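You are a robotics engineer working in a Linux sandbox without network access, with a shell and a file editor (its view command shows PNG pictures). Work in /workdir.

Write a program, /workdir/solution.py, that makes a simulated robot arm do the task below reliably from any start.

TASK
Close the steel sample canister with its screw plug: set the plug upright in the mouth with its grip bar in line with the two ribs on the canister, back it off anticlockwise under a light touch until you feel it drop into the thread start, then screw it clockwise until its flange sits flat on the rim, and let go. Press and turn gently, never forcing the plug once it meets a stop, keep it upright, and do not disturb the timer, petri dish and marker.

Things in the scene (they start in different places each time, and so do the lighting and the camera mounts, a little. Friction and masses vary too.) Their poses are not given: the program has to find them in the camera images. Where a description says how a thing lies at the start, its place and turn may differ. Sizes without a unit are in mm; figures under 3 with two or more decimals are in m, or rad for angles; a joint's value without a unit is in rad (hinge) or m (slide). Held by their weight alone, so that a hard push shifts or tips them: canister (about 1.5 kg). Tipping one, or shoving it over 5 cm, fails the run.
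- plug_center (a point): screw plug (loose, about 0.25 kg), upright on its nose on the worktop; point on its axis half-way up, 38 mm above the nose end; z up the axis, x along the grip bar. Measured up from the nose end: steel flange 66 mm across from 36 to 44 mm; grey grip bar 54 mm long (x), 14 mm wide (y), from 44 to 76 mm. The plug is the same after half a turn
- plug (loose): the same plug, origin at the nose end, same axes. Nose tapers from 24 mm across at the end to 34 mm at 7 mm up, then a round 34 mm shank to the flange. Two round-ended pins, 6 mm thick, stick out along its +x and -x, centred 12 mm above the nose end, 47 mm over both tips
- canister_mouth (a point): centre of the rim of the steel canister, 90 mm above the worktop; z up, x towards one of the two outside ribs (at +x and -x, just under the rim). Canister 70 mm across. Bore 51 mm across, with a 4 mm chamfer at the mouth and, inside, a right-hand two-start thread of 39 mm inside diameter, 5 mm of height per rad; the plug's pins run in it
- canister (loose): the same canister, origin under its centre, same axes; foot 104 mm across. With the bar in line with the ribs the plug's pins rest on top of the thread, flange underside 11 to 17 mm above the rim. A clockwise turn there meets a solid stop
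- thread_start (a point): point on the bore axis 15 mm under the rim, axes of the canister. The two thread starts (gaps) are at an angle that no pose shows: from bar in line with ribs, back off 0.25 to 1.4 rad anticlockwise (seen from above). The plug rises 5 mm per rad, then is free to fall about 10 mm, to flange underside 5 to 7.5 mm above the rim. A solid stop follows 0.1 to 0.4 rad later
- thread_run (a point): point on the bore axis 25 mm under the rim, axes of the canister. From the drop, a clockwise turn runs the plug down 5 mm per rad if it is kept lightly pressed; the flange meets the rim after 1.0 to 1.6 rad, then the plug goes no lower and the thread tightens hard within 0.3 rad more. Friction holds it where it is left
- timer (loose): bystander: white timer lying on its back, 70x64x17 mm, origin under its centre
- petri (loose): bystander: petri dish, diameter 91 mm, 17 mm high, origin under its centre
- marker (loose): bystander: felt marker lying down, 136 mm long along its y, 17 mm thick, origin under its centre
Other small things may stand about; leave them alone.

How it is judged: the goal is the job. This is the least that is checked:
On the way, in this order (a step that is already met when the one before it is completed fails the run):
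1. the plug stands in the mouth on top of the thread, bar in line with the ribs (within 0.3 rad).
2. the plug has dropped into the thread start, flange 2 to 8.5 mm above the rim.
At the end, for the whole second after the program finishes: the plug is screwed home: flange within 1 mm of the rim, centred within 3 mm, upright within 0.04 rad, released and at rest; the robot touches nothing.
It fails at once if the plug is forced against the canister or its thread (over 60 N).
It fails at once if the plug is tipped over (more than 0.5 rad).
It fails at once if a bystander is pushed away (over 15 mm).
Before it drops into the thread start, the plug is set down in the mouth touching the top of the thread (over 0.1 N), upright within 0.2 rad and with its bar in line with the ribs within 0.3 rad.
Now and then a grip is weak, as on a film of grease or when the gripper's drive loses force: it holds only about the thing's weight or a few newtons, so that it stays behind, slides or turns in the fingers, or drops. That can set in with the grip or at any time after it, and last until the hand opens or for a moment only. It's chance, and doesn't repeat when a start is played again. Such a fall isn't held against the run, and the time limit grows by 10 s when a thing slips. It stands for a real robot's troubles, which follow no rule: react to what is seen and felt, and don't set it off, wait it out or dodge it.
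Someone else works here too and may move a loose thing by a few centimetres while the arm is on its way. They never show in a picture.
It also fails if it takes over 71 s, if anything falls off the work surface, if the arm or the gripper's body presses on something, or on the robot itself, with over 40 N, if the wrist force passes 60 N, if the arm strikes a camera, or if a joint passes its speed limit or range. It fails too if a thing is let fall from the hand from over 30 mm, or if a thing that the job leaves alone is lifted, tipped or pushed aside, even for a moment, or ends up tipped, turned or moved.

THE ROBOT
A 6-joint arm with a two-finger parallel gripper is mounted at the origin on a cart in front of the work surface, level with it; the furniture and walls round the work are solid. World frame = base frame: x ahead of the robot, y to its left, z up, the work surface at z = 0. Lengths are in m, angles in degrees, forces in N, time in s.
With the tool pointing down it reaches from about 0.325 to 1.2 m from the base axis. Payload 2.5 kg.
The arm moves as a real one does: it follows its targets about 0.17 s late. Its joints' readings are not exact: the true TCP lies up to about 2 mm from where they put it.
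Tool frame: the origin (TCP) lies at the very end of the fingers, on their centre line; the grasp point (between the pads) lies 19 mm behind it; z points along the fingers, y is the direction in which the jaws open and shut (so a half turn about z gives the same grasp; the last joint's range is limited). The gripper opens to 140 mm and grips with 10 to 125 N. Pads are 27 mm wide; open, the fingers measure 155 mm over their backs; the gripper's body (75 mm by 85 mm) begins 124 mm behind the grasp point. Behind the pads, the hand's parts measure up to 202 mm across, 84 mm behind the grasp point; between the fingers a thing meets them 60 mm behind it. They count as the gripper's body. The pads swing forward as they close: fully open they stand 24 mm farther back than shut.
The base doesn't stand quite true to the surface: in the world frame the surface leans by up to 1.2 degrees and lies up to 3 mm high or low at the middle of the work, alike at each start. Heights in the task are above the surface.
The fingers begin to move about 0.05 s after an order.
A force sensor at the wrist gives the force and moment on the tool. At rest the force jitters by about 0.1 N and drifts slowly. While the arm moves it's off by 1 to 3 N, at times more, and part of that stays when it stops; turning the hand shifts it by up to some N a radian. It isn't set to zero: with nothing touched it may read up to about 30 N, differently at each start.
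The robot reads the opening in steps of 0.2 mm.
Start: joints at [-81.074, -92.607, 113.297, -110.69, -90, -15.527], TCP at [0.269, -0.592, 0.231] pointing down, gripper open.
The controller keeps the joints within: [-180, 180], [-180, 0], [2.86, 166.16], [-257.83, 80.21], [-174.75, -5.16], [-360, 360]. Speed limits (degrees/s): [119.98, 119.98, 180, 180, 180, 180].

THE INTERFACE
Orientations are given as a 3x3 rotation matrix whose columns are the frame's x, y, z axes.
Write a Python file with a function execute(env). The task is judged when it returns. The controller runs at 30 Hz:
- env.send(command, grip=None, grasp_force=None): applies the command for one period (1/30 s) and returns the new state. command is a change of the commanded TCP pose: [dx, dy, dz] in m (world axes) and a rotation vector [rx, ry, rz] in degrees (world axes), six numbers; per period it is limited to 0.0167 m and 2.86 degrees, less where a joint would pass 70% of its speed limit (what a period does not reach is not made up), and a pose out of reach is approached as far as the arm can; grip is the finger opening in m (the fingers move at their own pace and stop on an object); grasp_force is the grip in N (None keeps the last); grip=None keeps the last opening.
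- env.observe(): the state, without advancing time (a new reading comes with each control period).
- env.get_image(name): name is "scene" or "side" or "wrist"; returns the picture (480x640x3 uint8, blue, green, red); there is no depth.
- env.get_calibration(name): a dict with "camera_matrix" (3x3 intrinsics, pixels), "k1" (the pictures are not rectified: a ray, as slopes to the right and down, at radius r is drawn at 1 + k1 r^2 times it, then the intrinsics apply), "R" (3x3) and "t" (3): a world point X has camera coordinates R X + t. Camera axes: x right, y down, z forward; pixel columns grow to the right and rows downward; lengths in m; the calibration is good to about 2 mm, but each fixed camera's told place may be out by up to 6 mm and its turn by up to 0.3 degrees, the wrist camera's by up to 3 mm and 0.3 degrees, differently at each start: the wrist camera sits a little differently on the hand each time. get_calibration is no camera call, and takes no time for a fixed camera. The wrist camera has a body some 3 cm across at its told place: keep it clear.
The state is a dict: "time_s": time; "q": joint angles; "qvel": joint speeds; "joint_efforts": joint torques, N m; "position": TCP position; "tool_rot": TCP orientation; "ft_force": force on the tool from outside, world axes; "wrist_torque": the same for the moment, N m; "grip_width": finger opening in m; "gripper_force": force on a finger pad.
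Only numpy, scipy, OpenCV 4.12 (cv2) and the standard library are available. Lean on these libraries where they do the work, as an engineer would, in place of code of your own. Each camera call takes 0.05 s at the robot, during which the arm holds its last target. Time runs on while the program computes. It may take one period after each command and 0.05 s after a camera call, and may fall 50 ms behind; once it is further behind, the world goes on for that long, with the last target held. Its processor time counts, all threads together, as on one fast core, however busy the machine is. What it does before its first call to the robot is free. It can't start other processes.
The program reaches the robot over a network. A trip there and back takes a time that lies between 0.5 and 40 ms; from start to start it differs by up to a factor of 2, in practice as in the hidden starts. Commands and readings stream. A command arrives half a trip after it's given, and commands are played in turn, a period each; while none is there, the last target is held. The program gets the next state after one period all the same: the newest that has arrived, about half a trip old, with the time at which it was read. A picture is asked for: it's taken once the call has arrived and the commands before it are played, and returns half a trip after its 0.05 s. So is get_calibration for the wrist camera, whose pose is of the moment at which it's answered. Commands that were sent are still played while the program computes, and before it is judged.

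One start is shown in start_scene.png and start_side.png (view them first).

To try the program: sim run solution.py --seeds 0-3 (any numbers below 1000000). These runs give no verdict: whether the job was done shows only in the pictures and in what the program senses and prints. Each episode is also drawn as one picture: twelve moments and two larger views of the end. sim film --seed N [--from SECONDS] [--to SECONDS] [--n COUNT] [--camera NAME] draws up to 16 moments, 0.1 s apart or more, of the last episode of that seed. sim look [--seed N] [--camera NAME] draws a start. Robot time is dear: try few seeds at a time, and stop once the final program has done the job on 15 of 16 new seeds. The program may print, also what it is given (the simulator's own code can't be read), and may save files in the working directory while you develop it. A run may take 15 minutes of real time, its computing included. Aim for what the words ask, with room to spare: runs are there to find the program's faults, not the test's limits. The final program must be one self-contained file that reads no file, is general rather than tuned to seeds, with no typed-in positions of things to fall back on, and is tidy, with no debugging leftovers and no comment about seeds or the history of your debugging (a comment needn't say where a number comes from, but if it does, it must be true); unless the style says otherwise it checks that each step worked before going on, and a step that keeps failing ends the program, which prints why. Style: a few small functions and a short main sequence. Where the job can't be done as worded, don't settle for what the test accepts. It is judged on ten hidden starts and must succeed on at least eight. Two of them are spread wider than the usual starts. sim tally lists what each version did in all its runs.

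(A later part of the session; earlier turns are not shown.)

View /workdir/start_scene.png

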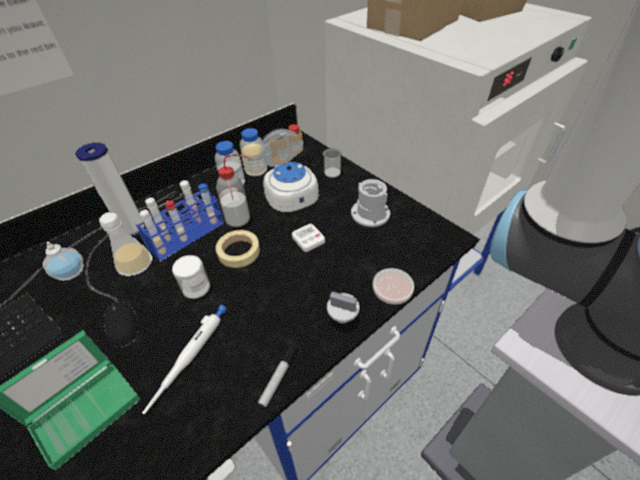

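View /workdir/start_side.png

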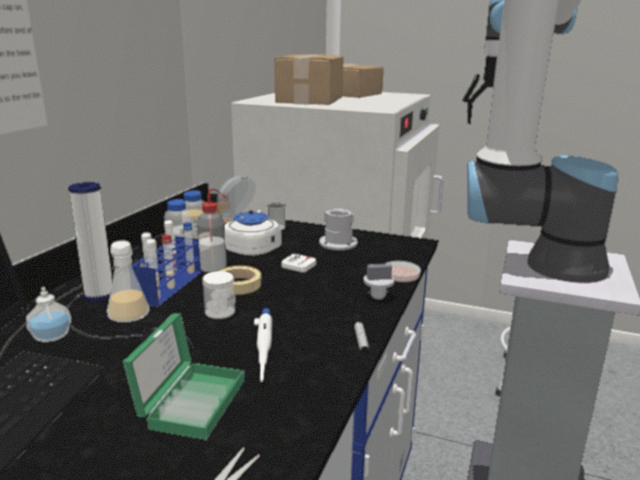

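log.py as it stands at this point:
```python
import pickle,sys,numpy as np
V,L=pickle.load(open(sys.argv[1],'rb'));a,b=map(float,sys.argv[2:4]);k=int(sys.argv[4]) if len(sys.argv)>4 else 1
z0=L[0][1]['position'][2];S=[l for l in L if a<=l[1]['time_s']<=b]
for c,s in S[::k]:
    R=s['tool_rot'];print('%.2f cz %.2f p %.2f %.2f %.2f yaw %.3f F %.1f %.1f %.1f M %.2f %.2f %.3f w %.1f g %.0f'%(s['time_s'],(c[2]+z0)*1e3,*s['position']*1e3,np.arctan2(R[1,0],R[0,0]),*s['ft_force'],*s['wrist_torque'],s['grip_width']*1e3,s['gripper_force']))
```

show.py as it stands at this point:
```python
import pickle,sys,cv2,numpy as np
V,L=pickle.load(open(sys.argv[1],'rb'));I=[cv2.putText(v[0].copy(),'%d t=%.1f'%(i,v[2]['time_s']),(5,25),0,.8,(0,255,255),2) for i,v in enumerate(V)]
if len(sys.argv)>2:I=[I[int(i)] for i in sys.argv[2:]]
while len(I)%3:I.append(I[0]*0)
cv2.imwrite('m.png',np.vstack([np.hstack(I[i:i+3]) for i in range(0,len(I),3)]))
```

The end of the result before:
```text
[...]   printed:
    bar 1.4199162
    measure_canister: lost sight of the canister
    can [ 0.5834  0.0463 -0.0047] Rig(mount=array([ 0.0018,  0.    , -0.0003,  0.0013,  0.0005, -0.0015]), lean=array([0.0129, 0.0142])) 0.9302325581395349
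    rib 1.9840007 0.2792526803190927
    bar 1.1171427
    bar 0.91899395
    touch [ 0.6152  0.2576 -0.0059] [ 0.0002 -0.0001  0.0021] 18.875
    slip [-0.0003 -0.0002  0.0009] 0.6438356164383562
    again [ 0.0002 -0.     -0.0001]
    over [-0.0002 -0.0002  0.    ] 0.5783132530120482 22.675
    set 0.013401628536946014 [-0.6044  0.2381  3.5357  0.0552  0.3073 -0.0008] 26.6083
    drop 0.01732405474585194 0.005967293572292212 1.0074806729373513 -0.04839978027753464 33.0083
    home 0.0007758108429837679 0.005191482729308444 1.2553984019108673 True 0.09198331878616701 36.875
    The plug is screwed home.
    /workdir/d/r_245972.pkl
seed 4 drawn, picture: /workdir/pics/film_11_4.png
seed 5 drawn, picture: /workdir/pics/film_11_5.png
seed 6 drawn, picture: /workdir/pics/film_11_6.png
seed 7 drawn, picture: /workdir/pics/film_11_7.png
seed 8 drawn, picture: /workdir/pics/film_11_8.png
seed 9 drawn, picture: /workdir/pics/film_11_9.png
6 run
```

```bash
cd /workdir; python3 log.py d/r_245656.pkl 21.3 31.4 4; echo;  python3 log.py d/r_245723.pkl 26 35.2 4; python3 show.py d/r_245972.pkl 0 1 2 3 4 5
```

View /workdir/m.png

```text
21.32 cz 108.40 p 642.34 -8.27 108.21 yaw 3.038 F 4.2 -9.7 -0.4 M -0.60 -0.18 -0.106 w 12.6 g 39
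21.46 cz 108.58 p 642.35 -8.27 108.38 yaw 3.082 F 3.3 -10.1 -1.0 M -0.60 -0.19 -0.134 w 12.6 g 39
21.59 cz 108.74 p 642.38 -8.28 108.58 yaw 3.127 F 2.8 -9.9 -0.5 M -0.55 -0.18 -0.149 w 12.6 g 39
21.73 cz 108.91 p 642.35 -8.24 108.72 yaw -3.112 F 3.1 -9.9 -1.3 M -0.51 -0.19 -0.150 w 12.6 g 39
21.86 cz 108.98 p 642.28 -8.26 108.81 yaw -3.069 F 3.4 -9.8 -2.4 M -0.54 -0.19 -0.153 w 12.6 g 39
21.99 cz 108.71 p 642.17 -8.21 108.77 yaw -3.035 F 2.9 -10.0 -3.2 M -0.57 -0.17 -0.160 w 12.6 g 39
22.12 cz 108.19 p 642.14 -8.20 108.60 yaw -3.019 F 2.9 -9.5 -3.6 M -0.57 -0.15 -0.155 w 12.6 g 39
22.26 cz 107.74 p 642.20 -8.21 108.24 yaw -3.015 F 2.9 -9.7 -2.5 M -0.63 -0.14 -0.151 w 12.6 g 39
22.39 cz 107.68 p 642.25 -8.26 107.88 yaw -3.013 F 2.9 -9.8 -1.4 M -0.66 -0.11 -0.150 w 12.6 g 39
22.52 cz 107.79 p 642.29 -8.23 107.76 yaw -3.001 F 2.9 -10.2 -1.8 M -0.63 -0.16 -0.151 w 12.6 g 39
22.66 cz 107.72 p 642.23 -8.19 107.68 yaw -2.974 F 3.0 -9.7 -3.0 M -0.63 -0.20 -0.167 w 12.6 g 39
22.79 cz 107.24 p 642.15 -8.18 107.56 yaw -2.953 F 3.1 -9.7 -3.7 M -0.63 -0.18 -0.187 w 12.6 g 39
22.93 cz 106.63 p 642.13 -8.21 107.25 yaw -2.946 F 2.8 -9.9 -3.7 M -0.68 -0.18 -0.180 w 12.6 g 39
23.06 cz 106.10 p 642.16 -8.23 106.71 yaw -2.945 F 3.2 -10.1 -3.3 M -0.74 -0.19 -0.160 w 12.6 g 39
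23.19 cz 105.70 p 642.21 -8.24 106.24 yaw -2.944 F 2.8 -10.0 -2.6 M -0.76 -0.17 -0.141 w 12.6 g 39
23.32 cz 105.58 p 642.23 -8.21 105.85 yaw -2.943 F 2.8 -10.1 -2.4 M -0.74 -0.17 -0.134 w 12.6 g 39
23.46 cz 105.46 p 642.19 -8.22 105.57 yaw -2.934 F 3.1 -10.0 -2.9 M -0.73 -0.23 -0.150 w 12.6 g 39
23.59 cz 105.01 p 642.15 -8.20 105.36 yaw -2.922 F 2.5 -10.3 -3.7 M -0.71 -0.21 -0.179 w 12.6 g 39
23.73 cz 104.40 p 642.12 -8.19 105.01 yaw -2.917 F 2.7 -10.2 -3.8 M -0.74 -0.19 -0.184 w 12.6 g 39
23.86 cz 103.81 p 642.11 -8.16 104.48 yaw -2.916 F 2.9 -10.2 -3.5 M -0.76 -0.19 -0.178 w 12.6 g 39
23.99 cz 103.40 p 642.13 -8.18 103.93 yaw -2.916 F 3.0 -10.3 -2.9 M -0.77 -0.19 -0.153 w 12.6 g 39
24.12 cz 103.09 p 642.14 -8.21 103.48 yaw -2.915 F 3.0 -10.6 -2.9 M -0.79 -0.20 -0.142 w 12.6 g 39
24.26 cz 102.74 p 642.16 -8.19 103.13 yaw -2.911 F 3.0 -10.2 -3.1 M -0.80 -0.22 -0.147 w 12.6 g 39
24.39 cz 102.29 p 642.11 -8.19 102.74 yaw -2.909 F 3.1 -10.3 -3.3 M -0.79 -0.22 -0.154 w 12.6 g 39
24.52 cz 101.76 p 642.09 -8.19 102.31 yaw -2.908 F 3.0 -10.3 -3.8 M -0.81 -0.22 -0.169 w 12.6 g 39
24.66 cz 101.09 p 642.03 -8.16 101.77 yaw -2.908 F 2.9 -10.2 -4.1 M -0.78 -0.20 -0.176 w 12.6 g 39
24.79 cz 100.39 p 642.01 -8.14 101.14 yaw -2.908 F 3.0 -9.9 -4.3 M -0.67 -0.18 -0.196 w 12.6 g 39
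24.93 cz 99.70 p 642.01 -8.11 100.47 yaw -2.907 F 3.0 -9.7 -4.2 M -0.59 -0.17 -0.201 w 12.6 g 39
25.06 cz 99.01 p 641.95 -8.10 99.76 yaw -2.907 F 2.9 -9.5 -4.2 M -0.57 -0.17 -0.209 w 12.6 g 39
25.19 cz 98.34 p 641.97 -8.07 99.08 yaw -2.907 F 3.1 -9.9 -4.0 M -0.57 -0.17 -0.200 w 12.6 g 39
25.32 cz 97.64 p 641.95 -8.07 98.37 yaw -2.907 F 3.0 -9.7 -4.1 M -0.56 -0.16 -0.206 w 12.6 g 39
25.46 cz 97.18 p 642.05 -8.13 97.81 yaw -2.907 F 2.2 -9.5 -0.2 M -0.52 0.12 -0.220 w 12.6 g 40
25.59 cz 97.20 p 642.31 -8.17 97.63 yaw -2.907 F 1.3 -9.4 3.7 M -0.45 0.45 -0.247 w 12.6 g 40
25.73 cz 97.17 p 642.39 -8.20 97.59 yaw -2.908 F 1.4 -9.3 4.3 M -0.45 0.50 -0.234 w 12.6 g 40
25.86 cz 97.01 p 642.44 -8.24 97.55 yaw -2.925 F 3.1 -9.8 3.0 M -0.63 -0.02 -0.198 w 12.6 g 40
25.99 cz 96.78 p 642.47 -8.23 97.38 yaw -2.968 F 3.2 -9.8 1.5 M -0.57 -0.17 -0.194 w 12.6 g 40
26.12 cz 96.54 p 642.37 -8.16 97.12 yaw -3.020 F 2.4 -9.6 1.3 M -0.59 -0.18 -0.160 w 12.6 g 40
26.26 cz 96.29 p 642.38 -8.21 96.90 yaw -3.072 F 3.0 -9.5 1.3 M -0.56 -0.16 -0.152 w 12.6 g 40
26.39 cz 96.04 p 642.36 -8.17 96.65 yaw -3.126 F 2.8 -10.1 1.1 M -0.59 -0.17 -0.124 w 12.6 g 40
26.52 cz 95.76 p 642.35 -8.16 96.39 yaw 3.104 F 3.1 -9.7 0.4 M -0.58 -0.19 -0.113 w 12.6 g 40
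26.66 cz 95.47 p 642.31 -8.16 96.08 yaw 3.051 F 3.3 -9.6 1.0 M -0.58 -0.18 -0.089 w 12.6 g 40
26.79 cz 95.20 p 642.34 -8.16 95.80 yaw 2.998 F 2.1 -10.1 1.1 M -0.57 -0.15 -0.070 w 12.6 g 40
26.93 cz 94.95 p 642.37 -8.19 95.58 yaw 2.944 F 3.0 -9.7 1.7 M -0.57 -0.18 -0.045 w 12.6 g 40
27.06 cz 95.39 p 642.39 -8.19 95.32 yaw 2.891 F 3.5 -10.5 0.6 M -0.63 -0.21 -0.027 w 12.6 g 40
27.19 cz 95.39 p 642.35 -8.20 95.27 yaw 2.875 F 2.7 -10.1 -0.1 M -0.70 -0.15 -0.053 w 12.6 g 40
27.32 cz 95.39 p 642.47 -8.25 95.47 yaw 2.911 F 2.8 -10.0 0.4 M -0.69 -0.10 -0.081 w 12.6 g 40
27.46 cz 95.39 p 642.59 -8.27 95.58 yaw 2.953 F 3.1 -10.3 1.3 M -0.69 -0.10 -0.093 w 12.6 g 40
27.59 cz 95.39 p 642.42 -8.21 95.43 yaw 2.976 F 2.9 -10.2 -1.8 M -0.58 -0.18 -0.057 w 21.1 g 0
27.73 cz 95.49 p 642.38 -8.19 95.39 yaw 2.982 F 2.9 -10.1 -1.6 M -0.64 -0.17 -0.069 w 21.1 g 0
27.86 cz 96.24 p 642.36 -8.19 95.46 yaw 2.984 F 2.9 -10.1 -1.8 M -0.58 -0.18 -0.068 w 21.1 g 0
27.99 cz 97.19 p 642.30 -8.19 95.97 yaw 2.984 F 3.0 -10.0 -1.7 M -0.57 -0.18 -0.061 w 21.1 g 0
28.12 cz 97.40 p 642.23 -8.16 96.83 yaw 2.984 F 2.7 -10.0 -1.6 M -0.59 -0.15 -0.060 w 21.1 g 0
28.26 cz 97.40 p 642.16 -8.12 97.26 yaw 2.984 F 2.8 -9.9 -1.9 M -0.58 -0.16 -0.060 w 21.1 g 0
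28.39 cz 97.40 p 642.14 -8.12 97.36 yaw 2.984 F 3.0 -9.9 -1.9 M -0.58 -0.18 -0.054 w 21.1 g 0
28.52 cz 97.17 p 642.13 -8.11 97.38 yaw 2.984 F 2.9 -10.1 -1.9 M -0.58 -0.16 -0.069 w 21.1 g 0
28.66 cz 96.23 p 642.13 -8.10 97.22 yaw 2.984 F 2.8 -10.0 -1.9 M -0.58 -0.18 -0.067 w 21.1 g 0
28.79 cz 95.30 p 642.11 -8.12 96.52 yaw 2.984 F 2.5 -10.1 -1.7 M -0.58 -0.18 -0.057 w 21.1 g 0
28.93 cz 94.37 p 642.10 -8.10 95.65 yaw 2.984 F 2.8 -10.3 -1.8 M -0.58 -0.18 -0.067 w 21.1 g 0
29.06 cz 93.43 p 642.09 -8.07 94.74 yaw 2.984 F 3.0 -10.2 -2.0 M -0.58 -0.17 -0.068 w 21.1 g 0
29.19 cz 92.50 p 642.18 -8.10 93.88 yaw 2.984 F 2.9 -9.9 -0.6 M -0.58 -0.31 -0.077 w 21.1 g 1
29.32 cz 94.70 p 642.44 -8.17 93.44 yaw 2.984 F 0.8 -9.4 7.6 M -0.33 0.72 -0.105 w 21.1 g 5
29.46 cz 94.70 p 642.19 -8.10 94.16 yaw 2.984 F 2.8 -9.9 -1.7 M -0.57 -0.18 -0.055 w 21.1 g 0
29.59 cz 94.70 p 642.11 -8.06 94.55 yaw 2.984 F 2.9 -9.5 1.1 M -0.31 -0.07 -0.160 w 17.2 g 7
29.73 cz 94.70 p 642.61 -8.24 95.20 yaw 2.984 F 2.5 -10.1 4.6 M -0.55 -0.06 -0.089 w 12.6 g 39
29.86 cz 94.70 p 642.60 -8.23 95.24 yaw 2.984 F 2.7 -10.0 4.4 M -0.57 -0.11 -0.088 w 12.6 g 39
29.99 cz 94.63 p 642.60 -8.25 95.22 yaw 2.984 F 2.7 -10.0 4.4 M -0.55 -0.11 -0.087 w 12.6 g 39
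30.12 cz 94.49 p 642.60 -8.22 95.16 yaw 2.967 F 2.9 -9.6 3.7 M -0.57 -0.19 -0.051 w 12.6 g 39
30.26 cz 94.32 p 642.53 -8.21 94.99 yaw 2.923 F 3.3 -10.0 3.3 M -0.60 -0.25 -0.046 w 12.6 g 38
30.39 cz 94.12 p 642.42 -8.18 94.70 yaw 2.872 F 2.5 -9.6 1.9 M -0.59 -0.24 -0.012 w 12.6 g 38
30.52 cz 93.89 p 642.37 -8.16 94.49 yaw 2.819 F 3.0 -10.0 1.5 M -0.58 -0.22 -0.001 w 12.6 g 38
30.66 cz 93.68 p 642.35 -8.16 94.24 yaw 2.766 F 3.2 -9.8 1.8 M -0.57 -0.21 0.020 w 12.6 g 38
30.79 cz 93.44 p 642.35 -8.16 94.04 yaw 2.713 F 3.1 -10.2 1.1 M -0.62 -0.22 0.045 w 12.6 g 38
30.93 cz 93.19 p 642.26 -8.14 93.72 yaw 2.659 F 2.3 -10.4 0.6 M -0.60 -0.21 0.066 w 12.6 g 38
31.06 cz 92.93 p 642.25 -8.16 93.47 yaw 2.606 F 2.6 -10.4 0.8 M -0.58 -0.20 0.091 w 12.6 g 38
31.19 cz 93.36 p 642.31 -8.14 93.25 yaw 2.553 F 2.8 -10.7 1.1 M -0.55 -0.21 0.110 w 12.6 g 38
31.32 cz 93.36 p 642.37 -8.19 93.36 yaw 2.559 F 3.1 -10.8 0.1 M -0.68 -0.12 0.084 w 12.6 g 38

26.00 cz 112.54 p 440.31 42.25 112.46 yaw 0.950 F -5.5 8.3 2.5 M 0.17 0.00 -0.124 w 12.6 g 39
26.13 cz 112.53 p 440.05 42.34 112.43 yaw 0.996 F -6.1 8.9 -0.1 M 0.26 0.18 -0.081 w 12.6 g 39
26.27 cz 111.93 p 439.94 42.38 112.36 yaw 1.028 F -5.3 8.5 -0.9 M 0.22 0.14 -0.073 w 12.6 g 39
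26.40 cz 111.22 p 439.94 42.39 111.97 yaw 1.038 F -5.8 8.9 -0.8 M 0.23 0.16 -0.076 w 12.6 g 39
26.53 cz 110.71 p 439.96 42.39 111.39 yaw 1.041 F -6.3 9.1 0.9 M 0.38 0.36 -0.050 w 12.6 g 39
26.67 cz 110.75 p 439.99 42.41 110.90 yaw 1.043 F -7.0 9.7 2.2 M 0.59 0.59 -0.012 w 12.6 g 39
26.80 cz 110.84 p 439.95 42.44 110.70 yaw 1.061 F -6.0 9.3 0.7 M 0.42 0.29 -0.028 w 12.6 g 39
26.93 cz 110.43 p 439.91 42.40 110.64 yaw 1.089 F -5.8 8.6 -1.0 M 0.19 0.11 -0.054 w 12.6 g 39
27.07 cz 109.72 p 439.91 42.39 110.39 yaw 1.103 F -5.8 8.6 -0.8 M 0.19 0.10 -0.062 w 12.6 g 39
27.20 cz 109.05 p 439.88 42.43 109.80 yaw 1.106 F -5.6 8.3 -0.9 M 0.18 0.08 -0.055 w 12.6 g 39
27.33 cz 108.41 p 439.92 42.41 109.19 yaw 1.107 F -5.6 8.5 -0.5 M 0.17 0.06 -0.045 w 12.6 g 39
27.47 cz 107.80 p 439.88 42.44 108.50 yaw 1.107 F -5.7 8.7 -0.4 M 0.22 0.10 -0.042 w 12.6 g 39
27.60 cz 107.24 p 439.89 42.43 107.92 yaw 1.107 F -5.7 9.0 -0.1 M 0.29 0.18 -0.009 w 12.6 g 39
27.73 cz 106.83 p 439.87 42.45 107.35 yaw 1.107 F -6.2 9.0 0.0 M 0.35 0.22 -0.002 w 12.6 g 39
27.87 cz 106.43 p 439.85 42.48 106.85 yaw 1.107 F -6.0 9.1 -0.2 M 0.37 0.23 0.005 w 12.6 g 39
28.00 cz 105.93 p 439.85 42.47 106.43 yaw 1.107 F -5.8 8.9 -0.4 M 0.37 0.20 0.007 w 12.6 g 39
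28.13 cz 105.32 p 439.83 42.48 105.95 yaw 1.108 F -5.9 9.1 -0.8 M 0.31 0.14 -0.005 w 12.6 g 39
28.27 cz 104.64 p 439.84 42.49 105.40 yaw 1.108 F -5.6 8.9 -1.0 M 0.26 0.10 -0.040 w 12.6 g 39
28.40 cz 103.94 p 439.81 42.48 104.74 yaw 1.108 F -5.6 8.7 -0.9 M 0.22 0.10 -0.047 w 12.6 g 39
28.53 cz 103.25 p 439.81 42.48 104.07 yaw 1.108 F -5.8 8.7 -0.9 M 0.20 0.11 -0.060 w 12.6 g 39
28.67 cz 102.55 p 439.79 42.49 103.37 yaw 1.108 F -5.6 8.5 -1.0 M 0.21 0.13 -0.056 w 12.6 g 39
28.80 cz 101.84 p 439.79 42.50 102.67 yaw 1.108 F -5.6 8.7 -1.0 M 0.21 0.12 -0.057 w 12.6 g 39
28.93 cz 101.13 p 439.76 42.51 101.95 yaw 1.108 F -5.9 8.9 -0.9 M 0.20 0.13 -0.050 w 12.6 g 39
29.07 cz 100.86 p 440.00 42.44 101.49 yaw 1.108 F -5.6 8.6 3.4 M 0.20 0.08 -0.071 w 12.6 g 40
29.20 cz 100.87 p 440.26 42.37 101.31 yaw 1.108 F -5.7 8.5 5.8 M 0.26 0.11 -0.076 w 12.6 g 40
29.33 cz 101.32 p 440.35 42.36 101.28 yaw 1.107 F -5.6 8.6 5.9 M 0.27 0.06 -0.074 w 12.6 g 40
29.47 cz 101.32 p 440.49 42.30 101.40 yaw 1.108 F -5.4 8.5 3.8 M 0.29 0.05 -0.075 w 12.6 g 40
29.60 cz 101.32 p 440.62 42.29 101.48 yaw 1.131 F -4.5 8.5 3.4 M 0.22 -0.17 -0.080 w 12.6 g 40
29.73 cz 101.32 p 440.73 42.26 101.60 yaw 1.166 F -5.2 8.7 4.3 M 0.27 -0.13 -0.098 w 12.6 g 40
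29.87 cz 101.32 p 440.41 42.33 101.32 yaw 1.182 F -5.8 8.6 1.3 M 0.21 0.12 -0.031 w 21.1 g 0
30.00 cz 101.53 p 440.44 42.32 101.34 yaw 1.187 F -6.3 9.0 1.1 M 0.30 0.30 -0.041 w 21.1 g 0
30.13 cz 102.48 p 440.36 42.36 101.48 yaw 1.187 F -5.8 8.9 1.1 M 0.30 0.17 -0.046 w 21.1 g 0
30.27 cz 103.23 p 440.15 42.42 102.08 yaw 1.188 F -5.5 8.8 1.0 M 0.23 0.13 -0.033 w 21.1 g 0
30.40 cz 103.33 p 440.03 42.42 102.88 yaw 1.188 F -5.8 8.4 1.1 M 0.21 0.14 -0.027 w 21.1 g 0
30.53 cz 103.33 p 439.99 42.42 103.23 yaw 1.188 F -5.5 8.6 1.1 M 0.20 0.12 -0.031 w 21.1 g 0
30.67 cz 103.33 p 439.98 42.43 103.30 yaw 1.188 F -5.7 8.6 1.1 M 0.20 0.13 -0.021 w 21.1 g 0
30.80 cz 102.86 p 439.96 42.43 103.31 yaw 1.188 F -5.7 8.6 1.1 M 0.20 0.12 -0.033 w 21.1 g 0
30.93 cz 101.93 p 439.97 42.44 103.03 yaw 1.188 F -5.7 8.6 1.5 M 0.20 0.12 -0.026 w 21.1 g 0
31.07 cz 100.99 p 439.96 42.46 102.28 yaw 1.188 F -5.7 8.6 1.4 M 0.21 0.13 -0.034 w 21.1 g 0
31.20 cz 100.06 p 439.93 42.48 101.36 yaw 1.188 F -5.6 8.5 1.3 M 0.20 0.13 -0.033 w 21.1 g 0
31.33 cz 99.13 p 439.94 42.47 100.46 yaw 1.188 F -5.8 8.6 1.4 M 0.20 0.14 -0.036 w 21.1 g 0
31.47 cz 98.19 p 439.96 42.47 99.56 yaw 1.188 F -6.3 8.6 4.6 M 0.28 0.27 -0.045 w 21.1 g 2
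31.60 cz 100.56 p 440.21 42.39 99.35 yaw 1.188 F -6.5 8.3 4.9 M 0.21 0.35 -0.033 w 21.1 g 2
31.73 cz 100.56 p 439.94 42.47 100.13 yaw 1.188 F -6.0 8.7 1.1 M 0.22 0.13 -0.028 w 21.1 g 0
31.87 cz 100.56 p 440.20 42.36 100.69 yaw 1.188 F -5.5 9.7 7.4 M 0.72 0.30 -0.037 w 12.6 g 40
32.00 cz 100.56 p 440.31 42.36 100.90 yaw 1.188 F -5.8 8.8 6.1 M 0.28 0.18 -0.093 w 12.6 g 40
32.13 cz 100.56 p 440.33 42.36 100.93 yaw 1.188 F -5.7 8.8 5.9 M 0.28 0.14 -0.095 w 12.6 g 40
32.27 cz 100.41 p 440.31 42.35 100.92 yaw 1.187 F -5.9 8.8 6.2 M 0.27 0.20 -0.068 w 12.6 g 40
32.40 cz 100.25 p 440.28 42.37 100.80 yaw 1.161 F -6.1 8.6 6.6 M 0.30 0.32 -0.005 w 12.6 g 40
32.53 cz 100.07 p 440.24 42.40 100.63 yaw 1.114 F -6.0 8.9 5.3 M 0.33 0.31 -0.037 w 12.6 g 40
32.67 cz 99.85 p 440.14 42.42 100.38 yaw 1.062 F -5.7 9.2 4.4 M 0.34 0.32 -0.056 w 12.6 g 39
32.80 cz 99.61 p 440.11 42.41 100.13 yaw 1.009 F -6.0 9.5 3.7 M 0.33 0.38 -0.063 w 12.6 g 39
32.93 cz 99.37 p 440.08 42.42 99.90 yaw 0.956 F -6.5 9.8 4.7 M 0.28 0.50 -0.073 w 12.6 g 40
33.07 cz 99.15 p 440.08 42.42 99.67 yaw 0.903 F -6.6 9.0 5.2 M 0.25 0.60 -0.092 w 12.6 g 40
33.20 cz 98.92 p 440.03 42.43 99.40 yaw 0.850 F -7.3 9.2 4.7 M 0.24 0.62 -0.136 w 12.6 g 39
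33.33 cz 98.69 p 440.01 42.41 99.15 yaw 0.796 F -6.7 8.9 3.7 M 0.15 0.40 -0.147 w 12.6 g 39
33.47 cz 98.42 p 440.04 42.43 98.94 yaw 0.743 F -6.1 9.1 3.8 M 0.21 0.32 -0.157 w 12.6 g 39
33.60 cz 98.16 p 440.01 42.48 98.66 yaw 0.690 F -6.9 9.4 4.1 M 0.36 0.48 -0.175 w 12.6 g 39
33.73 cz 97.90 p 439.96 42.49 98.38 yaw 0.636 F -6.9 9.8 3.7 M 0.38 0.64 -0.199 w 12.6 g 39
33.87 cz 97.64 p 439.94 42.48 98.10 yaw 0.583 F -6.4 9.2 4.2 M 0.23 0.68 -0.201 w 12.6 g 39
34.00 cz 97.41 p 439.96 42.45 97.88 yaw 0.530 F -7.1 9.8 4.7 M 0.19 0.66 -0.224 w 12.6 g 39
34.13 cz 97.16 p 439.98 42.44 97.64 yaw 0.476 F -6.2 9.6 4.3 M 0.32 0.54 -0.244 w 12.6 g 39
34.27 cz 96.94 p 440.09 42.42 97.49 yaw 0.423 F -5.7 8.8 5.3 M 0.05 0.56 -0.241 w 12.6 g 40
34.40 cz 96.77 p 440.23 42.31 97.41 yaw 0.370 F -6.4 8.9 8.2 M -0.06 0.88 -0.223 w 12.6 g 40
34.53 cz 96.67 p 440.29 42.24 97.31 yaw 0.316 F -7.2 9.0 9.1 M -0.17 1.24 -0.227 w 12.6 g 40
34.67 cz 96.64 p 440.27 42.24 97.22 yaw 0.263 F -7.6 8.9 10.3 M -0.27 1.44 -0.245 w 12.6 g 40
34.80 cz 96.72 p 440.31 42.20 97.20 yaw 0.213 F -7.9 7.9 10.4 M -0.36 1.50 -0.243 w 12.6 g 40
34.93 cz 96.78 p 440.26 42.21 97.18 yaw 0.175 F -7.8 8.5 10.2 M -0.38 1.45 -0.260 w 12.6 g 40
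35.07 cz 97.21 p 440.27 42.19 97.25 yaw 0.144 F -7.7 8.3 9.2 M -0.31 1.39 -0.296 w 12.6 g 40
35.20 cz 97.21 p 440.30 42.16 97.30 yaw 0.162 F -8.4 10.0 7.2 M 0.25 1.56 -0.403 w 12.6 g 40
```

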